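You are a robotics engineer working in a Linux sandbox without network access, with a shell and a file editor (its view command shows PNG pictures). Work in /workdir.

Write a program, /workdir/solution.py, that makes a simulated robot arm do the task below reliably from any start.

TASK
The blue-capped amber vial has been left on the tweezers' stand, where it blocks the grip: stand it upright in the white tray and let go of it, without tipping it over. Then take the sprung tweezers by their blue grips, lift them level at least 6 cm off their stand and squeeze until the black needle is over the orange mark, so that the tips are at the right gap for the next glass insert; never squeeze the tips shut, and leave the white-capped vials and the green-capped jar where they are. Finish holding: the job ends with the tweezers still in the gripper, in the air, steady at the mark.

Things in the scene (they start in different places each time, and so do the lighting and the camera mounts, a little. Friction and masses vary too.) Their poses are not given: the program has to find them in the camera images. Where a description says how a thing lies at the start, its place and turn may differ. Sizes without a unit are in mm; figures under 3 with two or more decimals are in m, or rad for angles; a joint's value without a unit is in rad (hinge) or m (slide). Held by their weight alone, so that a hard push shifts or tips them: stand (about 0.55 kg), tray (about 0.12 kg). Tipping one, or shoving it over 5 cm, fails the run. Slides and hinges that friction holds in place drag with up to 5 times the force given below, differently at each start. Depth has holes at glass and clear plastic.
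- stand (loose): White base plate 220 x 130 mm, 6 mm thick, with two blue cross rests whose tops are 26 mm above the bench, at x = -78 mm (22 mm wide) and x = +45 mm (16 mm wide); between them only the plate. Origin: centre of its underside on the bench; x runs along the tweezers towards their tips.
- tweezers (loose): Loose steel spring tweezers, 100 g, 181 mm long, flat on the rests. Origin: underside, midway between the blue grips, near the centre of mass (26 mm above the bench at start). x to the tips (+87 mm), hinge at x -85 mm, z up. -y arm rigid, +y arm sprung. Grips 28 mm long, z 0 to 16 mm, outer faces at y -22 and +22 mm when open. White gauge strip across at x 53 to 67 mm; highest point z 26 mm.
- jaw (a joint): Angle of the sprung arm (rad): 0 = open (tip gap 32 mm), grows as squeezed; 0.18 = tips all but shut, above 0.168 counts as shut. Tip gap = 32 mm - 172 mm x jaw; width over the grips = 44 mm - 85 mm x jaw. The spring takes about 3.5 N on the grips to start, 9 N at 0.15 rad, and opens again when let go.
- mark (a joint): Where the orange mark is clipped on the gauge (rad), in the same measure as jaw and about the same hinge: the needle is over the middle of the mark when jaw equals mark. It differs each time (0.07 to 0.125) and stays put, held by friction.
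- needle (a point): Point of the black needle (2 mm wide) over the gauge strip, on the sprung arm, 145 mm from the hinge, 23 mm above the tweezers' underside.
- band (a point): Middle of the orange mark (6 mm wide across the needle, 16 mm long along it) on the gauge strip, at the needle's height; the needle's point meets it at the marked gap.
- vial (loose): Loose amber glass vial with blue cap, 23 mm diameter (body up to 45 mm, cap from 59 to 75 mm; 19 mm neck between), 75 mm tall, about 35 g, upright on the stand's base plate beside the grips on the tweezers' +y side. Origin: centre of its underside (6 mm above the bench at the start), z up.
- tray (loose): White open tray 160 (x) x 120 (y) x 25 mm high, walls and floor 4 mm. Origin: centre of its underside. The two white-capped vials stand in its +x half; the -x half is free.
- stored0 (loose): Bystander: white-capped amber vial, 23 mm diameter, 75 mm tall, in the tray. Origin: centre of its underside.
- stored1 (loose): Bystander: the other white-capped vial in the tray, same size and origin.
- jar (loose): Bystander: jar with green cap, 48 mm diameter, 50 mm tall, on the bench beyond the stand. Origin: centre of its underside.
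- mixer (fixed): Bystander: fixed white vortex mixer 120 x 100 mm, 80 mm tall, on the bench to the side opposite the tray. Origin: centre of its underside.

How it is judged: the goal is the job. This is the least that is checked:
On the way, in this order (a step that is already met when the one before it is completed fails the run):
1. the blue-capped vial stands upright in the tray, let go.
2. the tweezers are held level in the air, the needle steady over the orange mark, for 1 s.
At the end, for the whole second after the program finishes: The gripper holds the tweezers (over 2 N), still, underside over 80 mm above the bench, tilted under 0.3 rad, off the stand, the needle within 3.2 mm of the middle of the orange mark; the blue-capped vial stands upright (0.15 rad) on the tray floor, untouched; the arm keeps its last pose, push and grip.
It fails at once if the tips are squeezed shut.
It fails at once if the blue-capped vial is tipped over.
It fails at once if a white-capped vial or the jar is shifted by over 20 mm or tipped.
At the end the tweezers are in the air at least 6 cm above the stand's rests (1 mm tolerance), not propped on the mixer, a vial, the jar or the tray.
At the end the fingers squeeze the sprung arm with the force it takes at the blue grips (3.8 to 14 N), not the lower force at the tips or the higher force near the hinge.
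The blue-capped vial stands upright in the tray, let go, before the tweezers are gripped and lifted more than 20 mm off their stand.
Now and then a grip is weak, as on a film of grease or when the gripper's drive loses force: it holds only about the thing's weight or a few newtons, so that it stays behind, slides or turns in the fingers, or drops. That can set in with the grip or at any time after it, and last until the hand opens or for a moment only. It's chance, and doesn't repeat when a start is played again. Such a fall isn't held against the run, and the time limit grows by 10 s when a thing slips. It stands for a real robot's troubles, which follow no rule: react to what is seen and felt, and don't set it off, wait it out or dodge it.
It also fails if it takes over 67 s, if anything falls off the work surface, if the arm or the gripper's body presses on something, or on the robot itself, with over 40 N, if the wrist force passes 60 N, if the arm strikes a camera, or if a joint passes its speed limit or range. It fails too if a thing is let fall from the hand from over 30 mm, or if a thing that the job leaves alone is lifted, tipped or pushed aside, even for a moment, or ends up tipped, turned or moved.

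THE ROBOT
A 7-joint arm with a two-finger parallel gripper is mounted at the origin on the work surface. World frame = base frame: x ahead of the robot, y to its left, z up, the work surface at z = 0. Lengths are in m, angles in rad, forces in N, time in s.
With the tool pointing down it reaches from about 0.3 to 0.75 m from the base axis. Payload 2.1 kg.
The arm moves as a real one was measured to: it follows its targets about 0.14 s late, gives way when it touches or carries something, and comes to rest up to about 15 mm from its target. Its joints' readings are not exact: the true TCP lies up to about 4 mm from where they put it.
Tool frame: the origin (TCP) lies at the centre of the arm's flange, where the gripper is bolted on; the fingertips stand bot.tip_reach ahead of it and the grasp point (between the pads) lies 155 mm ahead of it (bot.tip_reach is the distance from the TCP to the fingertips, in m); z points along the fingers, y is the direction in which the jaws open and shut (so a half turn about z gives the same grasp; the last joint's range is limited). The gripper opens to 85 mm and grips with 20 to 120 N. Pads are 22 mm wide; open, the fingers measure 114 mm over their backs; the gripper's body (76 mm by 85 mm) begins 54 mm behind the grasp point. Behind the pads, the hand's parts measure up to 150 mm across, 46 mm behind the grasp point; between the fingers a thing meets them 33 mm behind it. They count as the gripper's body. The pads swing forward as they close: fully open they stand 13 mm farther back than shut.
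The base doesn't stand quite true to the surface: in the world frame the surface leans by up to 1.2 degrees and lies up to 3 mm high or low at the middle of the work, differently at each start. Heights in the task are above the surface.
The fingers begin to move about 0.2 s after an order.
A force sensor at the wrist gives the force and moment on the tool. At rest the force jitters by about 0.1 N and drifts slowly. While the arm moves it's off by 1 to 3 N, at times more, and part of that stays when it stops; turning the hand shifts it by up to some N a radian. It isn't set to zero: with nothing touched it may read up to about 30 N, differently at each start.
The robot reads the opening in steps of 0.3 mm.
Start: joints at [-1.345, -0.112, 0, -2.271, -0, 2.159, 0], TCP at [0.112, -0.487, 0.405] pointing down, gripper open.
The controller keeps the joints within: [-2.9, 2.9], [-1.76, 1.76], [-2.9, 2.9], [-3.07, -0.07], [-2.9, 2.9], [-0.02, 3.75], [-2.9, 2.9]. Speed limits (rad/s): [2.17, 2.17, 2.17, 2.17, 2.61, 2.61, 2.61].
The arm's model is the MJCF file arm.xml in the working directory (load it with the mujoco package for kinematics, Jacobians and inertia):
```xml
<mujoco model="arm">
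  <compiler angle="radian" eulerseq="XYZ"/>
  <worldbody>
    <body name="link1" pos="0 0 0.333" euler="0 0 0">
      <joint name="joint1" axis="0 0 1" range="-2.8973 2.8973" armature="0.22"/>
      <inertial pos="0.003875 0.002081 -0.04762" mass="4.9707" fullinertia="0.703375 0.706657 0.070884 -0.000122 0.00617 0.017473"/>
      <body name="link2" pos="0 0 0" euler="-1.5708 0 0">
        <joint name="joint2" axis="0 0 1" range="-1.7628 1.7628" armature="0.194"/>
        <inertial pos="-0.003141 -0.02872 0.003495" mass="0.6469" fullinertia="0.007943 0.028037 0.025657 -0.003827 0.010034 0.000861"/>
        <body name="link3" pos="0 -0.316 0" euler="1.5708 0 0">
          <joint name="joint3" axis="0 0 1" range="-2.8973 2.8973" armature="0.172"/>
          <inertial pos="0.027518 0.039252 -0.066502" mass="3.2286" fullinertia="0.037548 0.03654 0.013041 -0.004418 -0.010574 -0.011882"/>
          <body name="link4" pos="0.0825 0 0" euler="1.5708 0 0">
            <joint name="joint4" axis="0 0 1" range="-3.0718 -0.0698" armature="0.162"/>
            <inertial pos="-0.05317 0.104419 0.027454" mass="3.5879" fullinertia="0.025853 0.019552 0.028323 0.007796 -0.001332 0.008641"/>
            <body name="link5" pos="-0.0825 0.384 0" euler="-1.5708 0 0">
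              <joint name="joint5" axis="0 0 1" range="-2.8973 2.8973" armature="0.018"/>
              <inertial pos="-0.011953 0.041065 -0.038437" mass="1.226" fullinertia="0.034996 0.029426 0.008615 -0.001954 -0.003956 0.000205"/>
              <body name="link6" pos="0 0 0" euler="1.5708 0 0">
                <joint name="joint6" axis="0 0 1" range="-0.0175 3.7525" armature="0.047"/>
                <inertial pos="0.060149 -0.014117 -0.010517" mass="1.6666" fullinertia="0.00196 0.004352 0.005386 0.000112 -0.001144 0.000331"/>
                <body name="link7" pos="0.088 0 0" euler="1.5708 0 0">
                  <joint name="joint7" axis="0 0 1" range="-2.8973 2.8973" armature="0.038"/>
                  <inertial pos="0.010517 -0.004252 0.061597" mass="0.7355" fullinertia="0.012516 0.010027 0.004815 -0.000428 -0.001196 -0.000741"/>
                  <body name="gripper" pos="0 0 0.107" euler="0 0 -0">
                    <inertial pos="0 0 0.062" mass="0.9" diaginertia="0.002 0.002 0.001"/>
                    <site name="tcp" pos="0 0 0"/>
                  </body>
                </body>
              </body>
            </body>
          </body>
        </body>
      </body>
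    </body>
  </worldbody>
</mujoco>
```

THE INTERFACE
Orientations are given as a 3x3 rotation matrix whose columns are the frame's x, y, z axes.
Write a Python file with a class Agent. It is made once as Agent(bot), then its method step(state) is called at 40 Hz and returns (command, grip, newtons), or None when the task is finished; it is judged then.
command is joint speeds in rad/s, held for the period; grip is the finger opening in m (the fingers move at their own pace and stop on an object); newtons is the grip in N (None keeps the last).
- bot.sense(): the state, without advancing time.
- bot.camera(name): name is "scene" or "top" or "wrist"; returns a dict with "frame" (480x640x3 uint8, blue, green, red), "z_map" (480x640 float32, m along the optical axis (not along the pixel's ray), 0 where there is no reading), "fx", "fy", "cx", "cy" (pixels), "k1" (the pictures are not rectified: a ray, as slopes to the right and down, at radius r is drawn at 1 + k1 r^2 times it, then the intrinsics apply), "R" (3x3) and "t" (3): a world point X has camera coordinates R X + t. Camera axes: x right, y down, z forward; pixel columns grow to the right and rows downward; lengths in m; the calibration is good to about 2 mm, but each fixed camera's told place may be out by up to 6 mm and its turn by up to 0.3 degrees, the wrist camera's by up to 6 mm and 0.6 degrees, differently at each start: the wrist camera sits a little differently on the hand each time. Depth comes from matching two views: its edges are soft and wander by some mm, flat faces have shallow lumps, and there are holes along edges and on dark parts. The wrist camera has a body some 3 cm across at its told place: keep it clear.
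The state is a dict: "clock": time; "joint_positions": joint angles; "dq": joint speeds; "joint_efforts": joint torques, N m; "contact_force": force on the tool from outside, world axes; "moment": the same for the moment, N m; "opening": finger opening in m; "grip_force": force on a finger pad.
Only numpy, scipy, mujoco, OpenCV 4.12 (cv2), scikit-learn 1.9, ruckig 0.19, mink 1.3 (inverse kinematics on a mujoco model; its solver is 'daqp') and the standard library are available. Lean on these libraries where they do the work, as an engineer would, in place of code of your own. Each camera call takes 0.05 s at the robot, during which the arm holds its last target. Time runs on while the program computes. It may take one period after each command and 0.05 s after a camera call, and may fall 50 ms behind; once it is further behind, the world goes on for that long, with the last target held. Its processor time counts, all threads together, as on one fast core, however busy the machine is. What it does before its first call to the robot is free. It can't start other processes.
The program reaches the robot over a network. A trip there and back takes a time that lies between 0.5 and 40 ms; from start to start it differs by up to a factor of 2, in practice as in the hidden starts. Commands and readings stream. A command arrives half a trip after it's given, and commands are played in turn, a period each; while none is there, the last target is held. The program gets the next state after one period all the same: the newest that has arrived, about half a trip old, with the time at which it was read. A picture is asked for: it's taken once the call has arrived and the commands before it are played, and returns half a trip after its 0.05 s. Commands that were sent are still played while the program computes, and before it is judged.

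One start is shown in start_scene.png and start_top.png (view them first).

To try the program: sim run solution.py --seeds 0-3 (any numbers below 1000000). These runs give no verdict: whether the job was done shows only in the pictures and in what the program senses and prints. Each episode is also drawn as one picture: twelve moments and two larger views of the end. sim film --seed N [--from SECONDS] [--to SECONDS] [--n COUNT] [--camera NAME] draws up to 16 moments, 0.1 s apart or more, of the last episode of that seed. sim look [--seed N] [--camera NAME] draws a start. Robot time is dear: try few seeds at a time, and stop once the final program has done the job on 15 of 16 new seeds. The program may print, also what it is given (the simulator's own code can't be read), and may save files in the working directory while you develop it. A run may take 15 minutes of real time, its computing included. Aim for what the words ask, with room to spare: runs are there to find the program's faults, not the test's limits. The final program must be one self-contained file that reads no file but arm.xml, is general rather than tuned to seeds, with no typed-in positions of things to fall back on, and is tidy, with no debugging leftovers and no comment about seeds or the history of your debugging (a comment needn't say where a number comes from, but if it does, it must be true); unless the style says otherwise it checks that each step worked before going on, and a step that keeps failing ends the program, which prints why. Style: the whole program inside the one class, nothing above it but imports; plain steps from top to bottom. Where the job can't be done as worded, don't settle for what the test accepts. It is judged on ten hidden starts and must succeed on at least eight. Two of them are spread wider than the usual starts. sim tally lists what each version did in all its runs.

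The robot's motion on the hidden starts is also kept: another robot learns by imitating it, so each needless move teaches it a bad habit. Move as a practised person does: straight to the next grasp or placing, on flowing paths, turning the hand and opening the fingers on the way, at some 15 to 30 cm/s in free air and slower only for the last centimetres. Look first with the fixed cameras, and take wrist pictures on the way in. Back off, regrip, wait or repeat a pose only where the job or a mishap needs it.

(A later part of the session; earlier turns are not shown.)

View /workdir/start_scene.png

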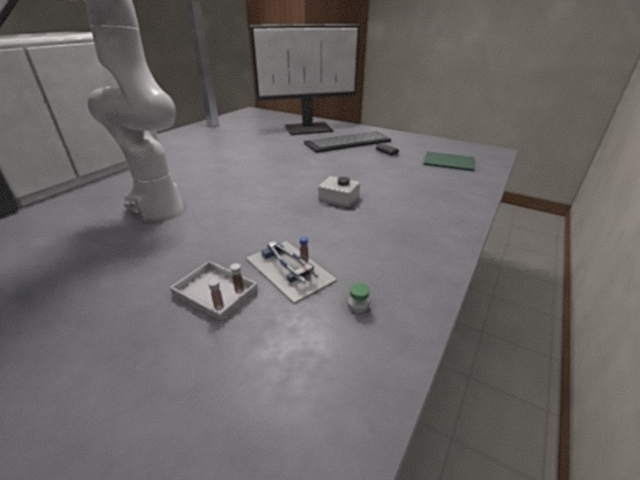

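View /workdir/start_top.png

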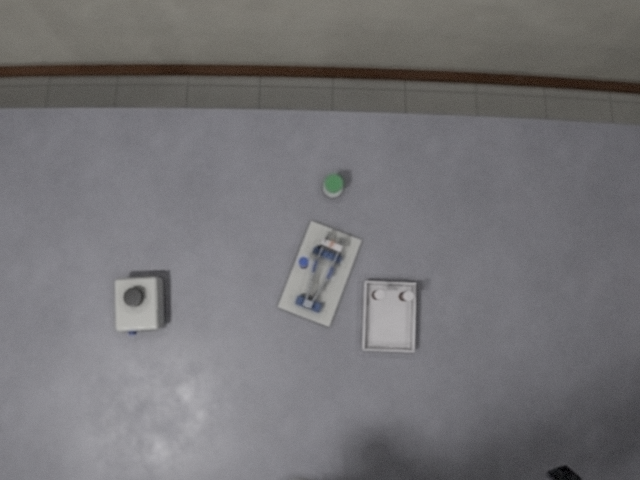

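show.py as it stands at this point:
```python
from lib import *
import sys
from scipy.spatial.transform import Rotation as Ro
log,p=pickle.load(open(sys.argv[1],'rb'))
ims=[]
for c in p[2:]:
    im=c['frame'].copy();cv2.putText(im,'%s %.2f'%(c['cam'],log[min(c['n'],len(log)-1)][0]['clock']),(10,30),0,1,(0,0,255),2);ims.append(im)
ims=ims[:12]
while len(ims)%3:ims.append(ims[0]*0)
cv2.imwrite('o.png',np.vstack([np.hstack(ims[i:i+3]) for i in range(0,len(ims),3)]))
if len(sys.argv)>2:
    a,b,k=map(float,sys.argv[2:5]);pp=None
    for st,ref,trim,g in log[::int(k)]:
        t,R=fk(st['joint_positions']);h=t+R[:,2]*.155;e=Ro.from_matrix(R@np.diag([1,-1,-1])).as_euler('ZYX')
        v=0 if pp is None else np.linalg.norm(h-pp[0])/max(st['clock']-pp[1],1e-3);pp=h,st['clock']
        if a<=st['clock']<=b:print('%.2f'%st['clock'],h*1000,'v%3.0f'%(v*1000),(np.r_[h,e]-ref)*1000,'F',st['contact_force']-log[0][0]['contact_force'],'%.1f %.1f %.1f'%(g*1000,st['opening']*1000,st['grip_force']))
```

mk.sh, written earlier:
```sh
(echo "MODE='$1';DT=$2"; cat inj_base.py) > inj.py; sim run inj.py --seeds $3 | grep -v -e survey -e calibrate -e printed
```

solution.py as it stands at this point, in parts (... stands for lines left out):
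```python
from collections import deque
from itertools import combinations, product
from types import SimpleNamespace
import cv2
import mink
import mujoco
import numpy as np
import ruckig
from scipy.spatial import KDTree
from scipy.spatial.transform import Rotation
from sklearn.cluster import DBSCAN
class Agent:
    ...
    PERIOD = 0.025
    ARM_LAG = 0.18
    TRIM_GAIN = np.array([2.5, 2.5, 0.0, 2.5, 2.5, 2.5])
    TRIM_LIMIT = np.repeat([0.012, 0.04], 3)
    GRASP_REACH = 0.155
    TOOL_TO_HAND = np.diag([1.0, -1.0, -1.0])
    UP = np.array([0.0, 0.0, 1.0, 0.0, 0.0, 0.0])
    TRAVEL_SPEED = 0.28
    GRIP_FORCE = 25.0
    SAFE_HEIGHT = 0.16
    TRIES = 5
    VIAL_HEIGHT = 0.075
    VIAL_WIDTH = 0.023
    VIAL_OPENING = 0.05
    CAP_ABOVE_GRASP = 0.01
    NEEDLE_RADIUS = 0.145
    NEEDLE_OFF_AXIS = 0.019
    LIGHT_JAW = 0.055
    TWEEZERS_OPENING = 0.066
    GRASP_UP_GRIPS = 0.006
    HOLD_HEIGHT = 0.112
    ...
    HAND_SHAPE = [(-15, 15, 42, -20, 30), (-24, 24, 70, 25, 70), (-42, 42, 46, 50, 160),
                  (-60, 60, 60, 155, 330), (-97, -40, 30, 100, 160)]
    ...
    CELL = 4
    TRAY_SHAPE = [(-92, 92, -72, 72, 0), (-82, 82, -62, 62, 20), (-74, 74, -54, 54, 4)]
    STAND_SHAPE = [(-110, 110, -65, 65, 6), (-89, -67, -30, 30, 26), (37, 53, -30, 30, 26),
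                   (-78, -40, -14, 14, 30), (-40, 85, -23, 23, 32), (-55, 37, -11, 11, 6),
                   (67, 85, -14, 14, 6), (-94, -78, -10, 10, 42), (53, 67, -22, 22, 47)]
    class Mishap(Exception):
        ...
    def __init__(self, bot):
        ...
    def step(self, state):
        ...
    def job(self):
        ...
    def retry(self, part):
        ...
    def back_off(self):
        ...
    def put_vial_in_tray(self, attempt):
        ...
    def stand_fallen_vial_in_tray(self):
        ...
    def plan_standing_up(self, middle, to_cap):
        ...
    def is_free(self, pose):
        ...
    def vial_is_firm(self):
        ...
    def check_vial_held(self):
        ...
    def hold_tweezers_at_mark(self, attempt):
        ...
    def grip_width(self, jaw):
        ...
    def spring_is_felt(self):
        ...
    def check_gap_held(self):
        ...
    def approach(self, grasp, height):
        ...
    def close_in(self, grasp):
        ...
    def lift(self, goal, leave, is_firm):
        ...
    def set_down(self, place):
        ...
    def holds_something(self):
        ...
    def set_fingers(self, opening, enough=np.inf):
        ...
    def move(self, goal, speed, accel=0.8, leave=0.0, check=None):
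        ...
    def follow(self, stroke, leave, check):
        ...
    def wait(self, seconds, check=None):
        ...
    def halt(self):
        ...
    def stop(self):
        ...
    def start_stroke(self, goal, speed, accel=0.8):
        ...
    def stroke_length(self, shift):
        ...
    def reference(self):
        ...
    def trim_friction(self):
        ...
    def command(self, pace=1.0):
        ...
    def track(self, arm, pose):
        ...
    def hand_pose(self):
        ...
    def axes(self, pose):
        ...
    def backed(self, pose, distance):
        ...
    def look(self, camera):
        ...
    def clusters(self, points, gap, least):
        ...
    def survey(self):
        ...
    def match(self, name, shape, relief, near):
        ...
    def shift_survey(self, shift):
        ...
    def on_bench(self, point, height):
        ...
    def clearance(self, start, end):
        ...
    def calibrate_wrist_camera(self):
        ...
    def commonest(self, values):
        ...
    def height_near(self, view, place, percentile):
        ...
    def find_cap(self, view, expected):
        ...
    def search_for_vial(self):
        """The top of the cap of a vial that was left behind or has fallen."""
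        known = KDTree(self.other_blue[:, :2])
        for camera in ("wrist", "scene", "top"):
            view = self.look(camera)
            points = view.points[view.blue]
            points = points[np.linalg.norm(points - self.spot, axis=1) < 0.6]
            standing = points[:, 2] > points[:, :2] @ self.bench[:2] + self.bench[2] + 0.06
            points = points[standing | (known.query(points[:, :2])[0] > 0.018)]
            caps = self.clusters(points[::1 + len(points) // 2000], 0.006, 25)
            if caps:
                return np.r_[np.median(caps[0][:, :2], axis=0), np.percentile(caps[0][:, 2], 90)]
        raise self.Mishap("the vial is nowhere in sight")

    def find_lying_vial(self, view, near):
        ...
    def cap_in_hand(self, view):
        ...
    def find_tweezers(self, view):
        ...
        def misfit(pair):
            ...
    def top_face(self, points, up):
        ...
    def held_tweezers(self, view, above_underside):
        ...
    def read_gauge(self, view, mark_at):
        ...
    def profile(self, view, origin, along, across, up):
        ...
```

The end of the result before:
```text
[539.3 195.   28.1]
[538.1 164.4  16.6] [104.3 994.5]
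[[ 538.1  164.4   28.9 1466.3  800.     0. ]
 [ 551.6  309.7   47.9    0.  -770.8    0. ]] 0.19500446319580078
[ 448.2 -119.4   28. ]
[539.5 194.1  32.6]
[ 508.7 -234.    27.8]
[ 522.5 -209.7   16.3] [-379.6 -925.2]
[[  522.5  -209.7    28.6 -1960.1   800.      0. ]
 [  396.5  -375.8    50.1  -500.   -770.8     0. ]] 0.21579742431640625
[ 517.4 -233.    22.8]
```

```bash
cd /workdir; sed -i 's/("wrist", "scene", "top")/("wrist", "top", "scene")/; s/\[0\] > 0.018)\]/[0] > 0.025)]/' solution.py; bash mk.sh drop_vial 1.2 35-37
```

```text
seed 35: ran (26.74 s, 0.23 s of it while the program computed)
  peaks (forces smoothed over 0.04 s; joint_speed as a share of its limit): {'wrist_N': 3.98, 'joint_speed': 0.77}
    3.03 find_cap [527.6, -53.0, 83.9]
    4.83 find_cap [527.5, -52.9, 108.7]
    put_vial_in_tray: the vial is not between the fingers.
    7.08 search_for_vial [534.8, 192.6, 28.6]
    7.83 find_lying_vial [534.4, 161.8, 16.8, 65.5, 997.9]
    7.83 plan_standing_up [534.4, 161.8, 29.1, 1505.3, 800.0, 0.0, 551.6, 309.7, 48.4, 0.0, -770.8, 0.0]
    19.56 find_cap [565.3, 310.8, 85.3]
    21.62 find_tweezers [510.9, -100.8, 28.3, -23.0, -6.6, 0.0, 570.9, -96.6, 51.6]
    21.62 read_gauge [89.0]
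    24.66 held_tweezers [8.3, 1.0, 0.2]
    25.32 held_tweezers [12.6, 1.1, 0.3]
    Done: the vial is in the tray and the tweezers are held at the mark.
    end 25.32 opening 36.54 force 6.46
    d/run_1799219444_15423.pk
seed 36: ran (29.76 s, 0.21 s of it while the program computed)
  peaks (forces smoothed over 0.04 s; joint_speed as a share of its limit): {'wrist_N': 13.3, 'joint_speed': 0.76}
    3.37 find_cap [619.2, -6.1, 84.8]
    5.14 find_cap [624.7, -5.8, 117.9]
    put_vial_in_tray: the vial is not between the fingers.
    7.33 search_for_vial [508.2, -234.6, 28.1]
    8.10 find_lying_vial [523.8, -208.2, 16.9, -425.5, -904.9]
    8.10 plan_standing_up [523.8, -208.2, 29.1, -2010.3, 800.0, 0.0, 396.4, -375.9, 50.2, -500.0, -770.8, 0.0]
    put_vial_in_tray: the blue cap is not where it should be.
    20.53 search_for_vial [396.8, -384.3, 84.5]
    hold_tweezers_at_mark: the orange mark is not in sight.
    hold_tweezers_at_mark: the orange mark is not in sight.
    hold_tweezers_at_mark: the orange mark is not in sight.
    hold_tweezers_at_mark: the orange mark is not in sight.
    hold_tweezers_at_mark: the orange mark is not in sight.
    Stopped: hold_tweezers_at_mark failed 5 times.
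    end 28.40 opening 66.12 force 0.00
    d/run_1799219447_15425.pk
seed 37: ran (28.92 s, 0.3 s of it while the program computed)
  peaks (forces smoothed over 0.04 s; joint_speed as a share of its limit): {'wrist_N': 3.04, 'joint_speed': 0.76}
    3.66 find_cap [612.2, 72.6, 80.4]
    5.41 find_cap [613.4, 73.5, 107.6]
    put_vial_in_tray: the vial is not between the fingers.
    7.67 search_for_vial [608.6, 7.7, 43.0]
    9.04 find_lying_vial [646.5, 23.5, 32.1, -933.7, -358.0]
    put_vial_in_tray: the fallen vial lies where the hand cannot take it.
    9.40 search_for_vial [580.5, -186.6, 26.1]
    10.65 find_lying_vial [586.6, -160.4, 15.7, -142.5, -989.8]
    10.65 plan_standing_up [586.6, -160.4, 28.0, -1713.8, 800.0, 0.0, 571.7, -300.1, 47.2, -1500.0, -770.8, 0.0]
    22.07 find_cap [575.0, -308.7, 85.6]
    23.86 find_tweezers [610.3, 30.0, 25.9, -217.1, 1.6, 0.0, 670.8, 25.4, 48.6]
    23.86 read_gauge [69.9]
    26.86 held_tweezers [13.5, -1.3, 3.0]
    27.52 held_tweezers [13.8, -1.4, 3.0]
    Done: the vial is in the tray and the tweezers are held at the mark.
    end 27.52 opening 38.28 force 6.21
    d/run_1799219435_15428.pk
seed 35 drawn, picture: /workdir/pics/film_39_35.png
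seed 36 drawn, picture: /workdir/pics/film_39_36.png
seed 37 drawn, picture: /workdir/pics/film_39_37.png
3 run
```

View /workdir/pics/film_39_36.png

```bash
cd /workdir; python show.py d/run_1799219435_15428.pk; cp o.png o2.png; python show.py d/run_1799219447_15425.pk 8 22 8
```

View /workdir/o.png

View /workdir/o2.png

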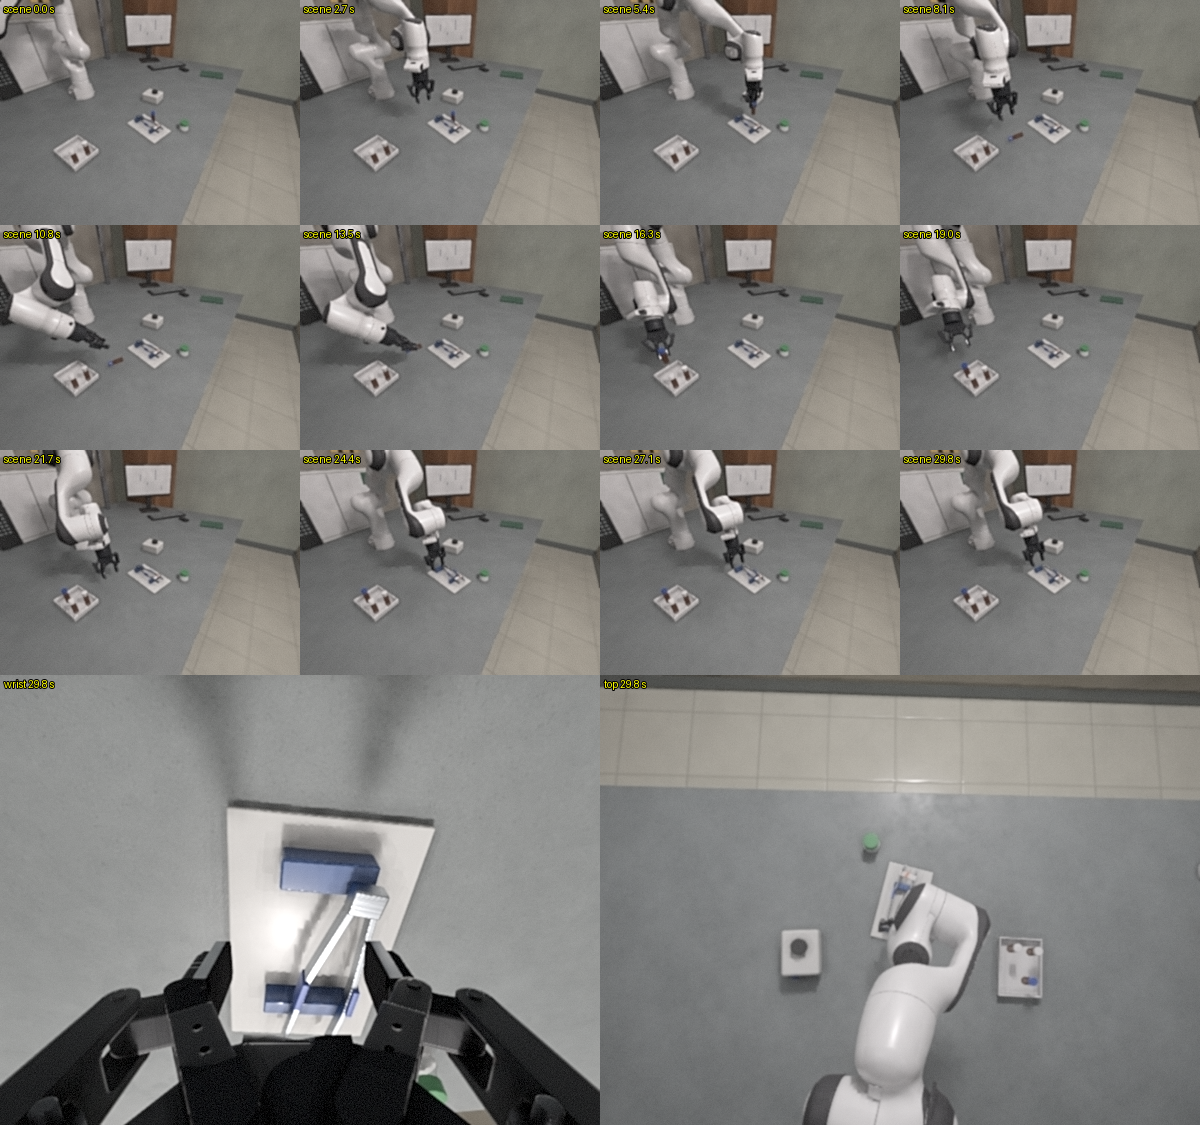

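```text
8.07 [ 519.3 -233.3  168.5] v138 [-18.6   5.6   2.5   8.2  -9.4  -2.4] F [0.8 1.4 0.1] 50.0 50.1 0.0
8.32 [ 528.4 -233.2  163.6] v 42 [ -9.    5.7  -2.4  29.2 -11.1   0.5] F [ 0.6 -0.2 -0.2] 50.0 50.1 0.0
8.53 [ 527.6 -233.1  164.1] v  5 [ -7.8   5.9  -1.9 108.1 -44.6   5.7] F [-0.2 -0.  -0.1] 50.0 50.1 0.0
8.72 [ 526.2 -233.6  167.1] v 17 [ -6.    5.6   1.  162.4 -68.1   6.4] F [ 0.1  0.1 -0.9] 50.0 50.1 0.0
8.93 [ 525.9 -235.6  167.7] v 10 [ -3.    3.9   1.6 173.  -74.6  -1.1] F [ 0.9 -0.2 -0.5] 50.0 50.1 0.0
9.12 [ 525.4 -238.4  165.9] v 17 [ -0.3   1.2  -0.2 173.9 -78.2  -0.1] F [-0.6  0.7  0.2] 50.0 50.1 0.0
9.32 [ 524.  -241.3  164.1] v 18 [  1.6  -1.5  -2.  173.  -81.3   3.5] F [-0.2  0.6 -0.8] 50.0 50.1 0.0
9.53 [ 522.8 -242.4  162.7] v 11 [  3.6  -2.4  -3.3 173.2 -84.2   6.9] F [-0.4  0.3 -0.6] 50.0 50.1 0.0
9.72 [ 523.  -243.4  162.6] v  5 [  7.   -3.2  -3.4 175.9 -86.4   9.4] F [0.3 0.  0.3] 50.0 50.1 0.0
9.93 [ 524.  -244.8  162.7] v  8 [ 11.2  -4.4  -3.3 181.6 -80.3   7.6] F [-0.4 -0.3 -0.2] 50.0 50.1 0.0
10.12 [ 524.  -246.   156.8] v 30 [ 14.1  -5.4  -9.3 166.1 -63.4   4.2] F [ 0.4 -0.5 -0.7] 50.0 50.1 0.0
10.32 [ 517.9 -245.2  153.9] v 34 [  9.   -4.5 -12.1  72.6 -21.5  -0.4] F [-0.3  0.3 -0.2] 50.0 50.1 0.0
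10.53 [ 510.4 -240.8  155.7] v 44 [ 1.5 -0.1 -5.4 20.8 -5.2 -7.5] F [-0.3  1.3 -0.2] 50.0 50.1 0.0
10.72 [ 508.  -239.1  151.7] v 25 [-0.8  1.6 17.2  3.6 -8.2 -9.7] F [0.2 0.4 1. ] 50.0 50.1 0.0
10.93 [ 504.8 -237.2  132.1] v100 [ -3.9   3.5  27.6 -17.7 -10.8 -15.2] F [-0.4  0.5 -0.3] 50.0 50.1 0.0
11.12 [ 503.3 -236.8  101. ] v156 [ -5.3   3.8  25.6 -18.5  -6.9 -13.4] F [-0.4  0.2 -0.6] 50.0 50.1 0.0
11.32 [ 501.  -235.7   70.7] v152 [ -7.7   4.7   6.9 -20.6  -1.8 -15.7] F [-1.2  0.3 -2.8] 50.0 50.1 0.0
11.53 [ 504.5 -236.9   59.6] v 59 [ -6.8  -2.3   2.  -16.6   2.9 -12.7] F [ 0.6 -0.1 -0.8] 50.0 50.1 0.0
11.72 [ 511.7 -233.7   56.5] v 42 [-4.6 -9.4 10.1 -6.4  4.5  1.1] F [-0.   0.7  0.2] 50.0 50.1 0.0
11.93 [ 518.3 -223.1   46.8] v 79 [-2.7 -9.  11.4  0.4  2.3  3.8] F [0.1 1.2 0.7] 50.0 50.1 0.0
12.12 [ 523.2 -212.1   34.9] v 85 [-0.5 -3.7  5.5  1.9  0.3  0. ] F [-0.5  0.7 -1.2] 50.0 50.1 0.0
12.32 [ 524.6 -207.2   28.7] v 40 [ 0.8  1.1 -0.5  1.1 -0.7 -3.6] F [-0.6  0.4 -0.6] 12.0 50.1 0.0
12.53 [ 525.  -207.5   28.5] v  3 [ 1.2  0.7 -0.6  1.  -0.9 -1.3] F [-0.4  0.3 -0.4] 12.0 25.4 0.0
12.72 [ 525.3 -207.7   28.6] v  2 [ 1.5  0.5 -2.4  1.2 -0.9  0.1] F [-0.5  0.3 -0. ] 12.0 21.6 26.9
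12.93 [ 525.9 -208.2   29.2] v  5 [  2.1   0.  -25.4   2.9  -1.2   2.3] F [-0.4  1.  -1. ] 12.0 21.6 26.9
13.12 [ 531.6 -210.3   45.8] v 89 [  7.7  -2.1 -44.7  21.2   3.7  26.8] F [-1.4  0.8 -2.5] 12.0 21.6 26.9
13.32 [ 537.4 -212.9   84.9] v198 [ 13.6  -4.7 -41.6  24.5   9.9  34.9] F [ 1.1  0.2 -1.5] 12.0 21.6 26.9
13.53 [ 533.4 -212.1  125.1] v202 [ 11.3  -1.6 -33.3  -1.1  26.   22.9] F [ 0.5 -0.5 -0.5] 12.0 21.6 26.9
13.72 [ 521.1 -214.1  154.1] v158 [  7.5   7.6 -12.  -68.7  85.3   9.3] F [-0.1  0.3 -0.2] 12.0 21.6 26.8
13.93 [ 500.4 -225.7  159.5] v121 [  -0.2   13.    -6.5 -118.8  126.9   -3.8] F [-1.9 -0.3 -0.6] 12.0 21.6 26.8
14.12 [ 485.9 -242.2  158. ] v110 [  -1.6   13.7   -8.  -146.7  141.3  -23. ] F [-0.1  0.4  1.1] 12.0 21.6 26.8
14.32 [ 481.8 -261.8  158.6] v100 [   7.3   11.4   -7.5 -159.3  141.2  -17.9] F [-1.  -0.2 -0.3] 12.0 21.6 26.8
14.53 [ 474.2 -281.6  158.2] v106 [  12.8    8.8   -7.8 -161.3  141.    -4.4] F [ 0.3  0.2 -0.3] 12.0 21.6 26.8
14.72 [ 462.5 -300.1  157.9] v109 [  14.3    7.5   -8.2 -162.1  140.4    3.5] F [ 0.4  1.1 -0.1] 12.0 21.6 26.8
14.93 [ 452.2 -314.1  158.1] v 87 [  17.    10.8   -8.  -159.8  139.     8. ] F [1.  0.4 0.1] 12.0 21.6 26.8
15.12 [ 438.3 -330.7  158.4] v108 [  16.2   11.4   -7.6 -159.7  137.6   11.8] F [ 1.5  0.9 -0.9] 12.0 21.6 26.8
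15.32 [ 421.4 -348.1  159.5] v121 [  12.4   11.3   -6.5 -162.3  134.7   14.7] F [ 1.8  1.4 -1.1] 12.0 21.6 26.8
15.53 [ 402.1 -359.7  166.1] v118 [   2.9   12.6    0.1 -120.3   96.2   -2.4] F [ 0.4  2.3 -1.3] 12.0 21.6 26.8
15.72 [ 385.6 -370.8  167.9] v100 [-10.8   5.1   4.9 -66.2  36.6  -5.9] F [-0.9 -0.4  0.5] 12.0 21.6 26.9
15.93 [ 382.3 -371.7  159.4] v 46 [-14.1   4.2  16.5 -34.9  18.4  -5.9] F [0.6 1.1 0.1] 12.0 21.6 26.9
16.12 [ 385.2 -369.6  142.3] v 87 [-11.2   6.3  29.3 -18.5  26.8  -6.6] F [1.4 0.1 0. ] 12.0 21.6 26.9
16.32 [ 395.4 -371.6  120.9] v119 [-1.   4.3 37.7 -2.3 46.5 -4.6] F [0.  0.1 0.4] 12.0 21.6 26.9
16.52 [ 401.4 -381.5   98.5] v126 [ 5.  -5.5 35.9  6.6 58.8 -0.3] F [ 0.8 -0.9 -1. ] 12.0 21.6 26.9
16.73 [ 400.6 -389.1   81. ] v 96 [  4.2 -13.2  24.5   1.1  63.1  12.3] F [ 0.6  0.2 -0.8] 12.0 21.6 26.9
16.93 [ 401.3 -388.8   76. ] v 25 [  4.9 -12.9  24.5  -3.8  64.8  16.3] F [ 0.  -0.2  0.1] 12.0 21.6 26.9
17.12 [ 404.  -388.2   76.8] v 14 [  7.6 -12.3  30.3  -4.   62.5  13.5] F [ 0.  -0.2 -0.1] 12.0 21.6 26.9
17.32 [ 402.1 -387.6   75. ] v 13 [  5.7 -11.7  33.5  -1.4  66.8   8. ] F [ 0.2 -0.1 -0.3] 12.0 21.6 26.9
17.52 [ 400.1 -387.7   71.8] v 19 [  3.7 -11.8  33.6   1.7  72.1   3.7] F [-0.1  0.2  0.4] 12.0 21.6 26.9
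17.73 [ 397.9 -388.3   68.9] v 18 [  1.5 -12.4  30.7   0.8  75.8   4.1] F [ 0.2  0.4 -0.1] 50.0 21.6 26.9
17.93 [ 397.5 -388.8   68.8] v  3 [  1.2 -12.9  30.4  -1.1  76.1   3.9] F [0.1 0.3 0.3] 50.0 46.3 0.0
18.12 [ 397.5 -388.8   68.7] v  0 [  9.2 -17.3  21.   -1.7  76.1   4. ] F [ 0.3  0.  -0. ] 50.0 50.1 0.0
18.32 [ 393.  -384.3   73.1] v 38 [ 22.7 -22.7   4.3   3.7  69.2   0.5] F [ 1.6  0.1 -0.8] 50.0 50.1 0.0
18.52 [ 375.3 -374.2   92.4] v140 [ 15.3 -18.2   9.6  10.5  63.6 -10.2] F [1.3 0.1 0.8] 50.0 50.1 0.0
18.73 [ 359.5 -366.2  112.7] v134 [ -0.2 -10.3   5.4   6.9  55.4 -22.3] F [-0.6 -0.8 -0.4] 50.0 50.1 0.0
18.93 [ 356.6 -358.2  132.3] v107 [ -3.1  -2.3 -13.8   5.8  36.7 -19.5] F [ 0.1 -0.1  1. ] 50.0 50.1 0.0
19.12 [ 356.9 -351.9  156.5] v125 [ -5.1   5.2  -8.8 -12.6 -41.8 -16.3] F [-0.1  0.1 -0.2] 50.0 50.1 0.0
19.32 [ 355.8 -338.5  155.7] v 68 [ -13.8   22.8  -10.3  -54.  -157.    -0.4] F [-0.8 -0.4  0.5] 50.0 50.1 0.0
19.52 [ 358.9 -334.3  139. ] v 87 [ -20.3   32.2  -27.   -72.4 -234.3  -46.3] F [ 1.6 -0.3 -0.2] 50.0 50.1 0.0
19.73 [ 362.  -331.3  111. ] v142 [ -26.7   40.5  -55.1  -81.2 -346.9  -73.1] F [-0.8  0.3 -0.1] 50.0 50.1 0.0
19.93 [ 359.1 -328.3   77.8] v167 [ -36.    46.9  -88.2  -68.6 -399.6   -9.3] F [ 0.6  1.2 -0.1] 50.0 50.1 0.0
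20.12 [ 342.3 -344.8   58.9] v151 [ -54.1   31.1 -107.1   10.9 -268.4  -41.9] F [-0.  -0.4 -1.6] 50.0 50.1 0.0
20.38 [ 359.3 -350.    68.9] v 79 [ -37.1   25.9  -97.1   45.5 -210.8  -77.7] F [0.1 0.2 0.2] 66.0 50.1 0.0
20.63 [ 372.2 -343.8   71.3] v 58 [ -24.5   31.8  -95.1   -7.4 -195.7  -79.2] F [1.3 1.2 0.6] 66.0 66.1 0.0
20.83 [ 374.2 -337.4   66.4] v 42 [ -32.    24.3 -101.7  -12.7 -185.9  -73.5] F [-0.1  0.5 -0.3] 66.0 66.1 0.0
21.03 [ 382.  -326.3   65.6] v 68 [ -50.4   -3.2 -100.4  -15.4 -183.9  -64.6] F [-1.6  1.3 -0.4] 66.0 66.1 0.0
21.23 [ 408.3 -291.6   65.7] v218 [ -55.8  -14.6  -97.8  -11.7 -186.9  -47. ] F [-0.7 -0.2 -1. ] 66.0 66.1 0.0
21.43 [ 438.9 -242.7   65.3] v288 [ -56.7  -11.9  -95.6   -3.9 -191.5  -23.2] F [-1.6 -0.5 -0.2] 66.0 66.1 0.0
21.63 [ 464.  -197.6   64.5] v258 [ -63.2  -13.   -93.8   -2.5 -196.2   -1.3] F [-0.7 -0.7 -1.6] 66.0 66.1 0.0
21.83 [ 487.9 -156.7   63.1] v237 [ -70.9  -18.3  -92.7   -4.6 -203.9   17.6] F [ 0.4 -0.6  0.3] 66.0 66.1 0.0
```

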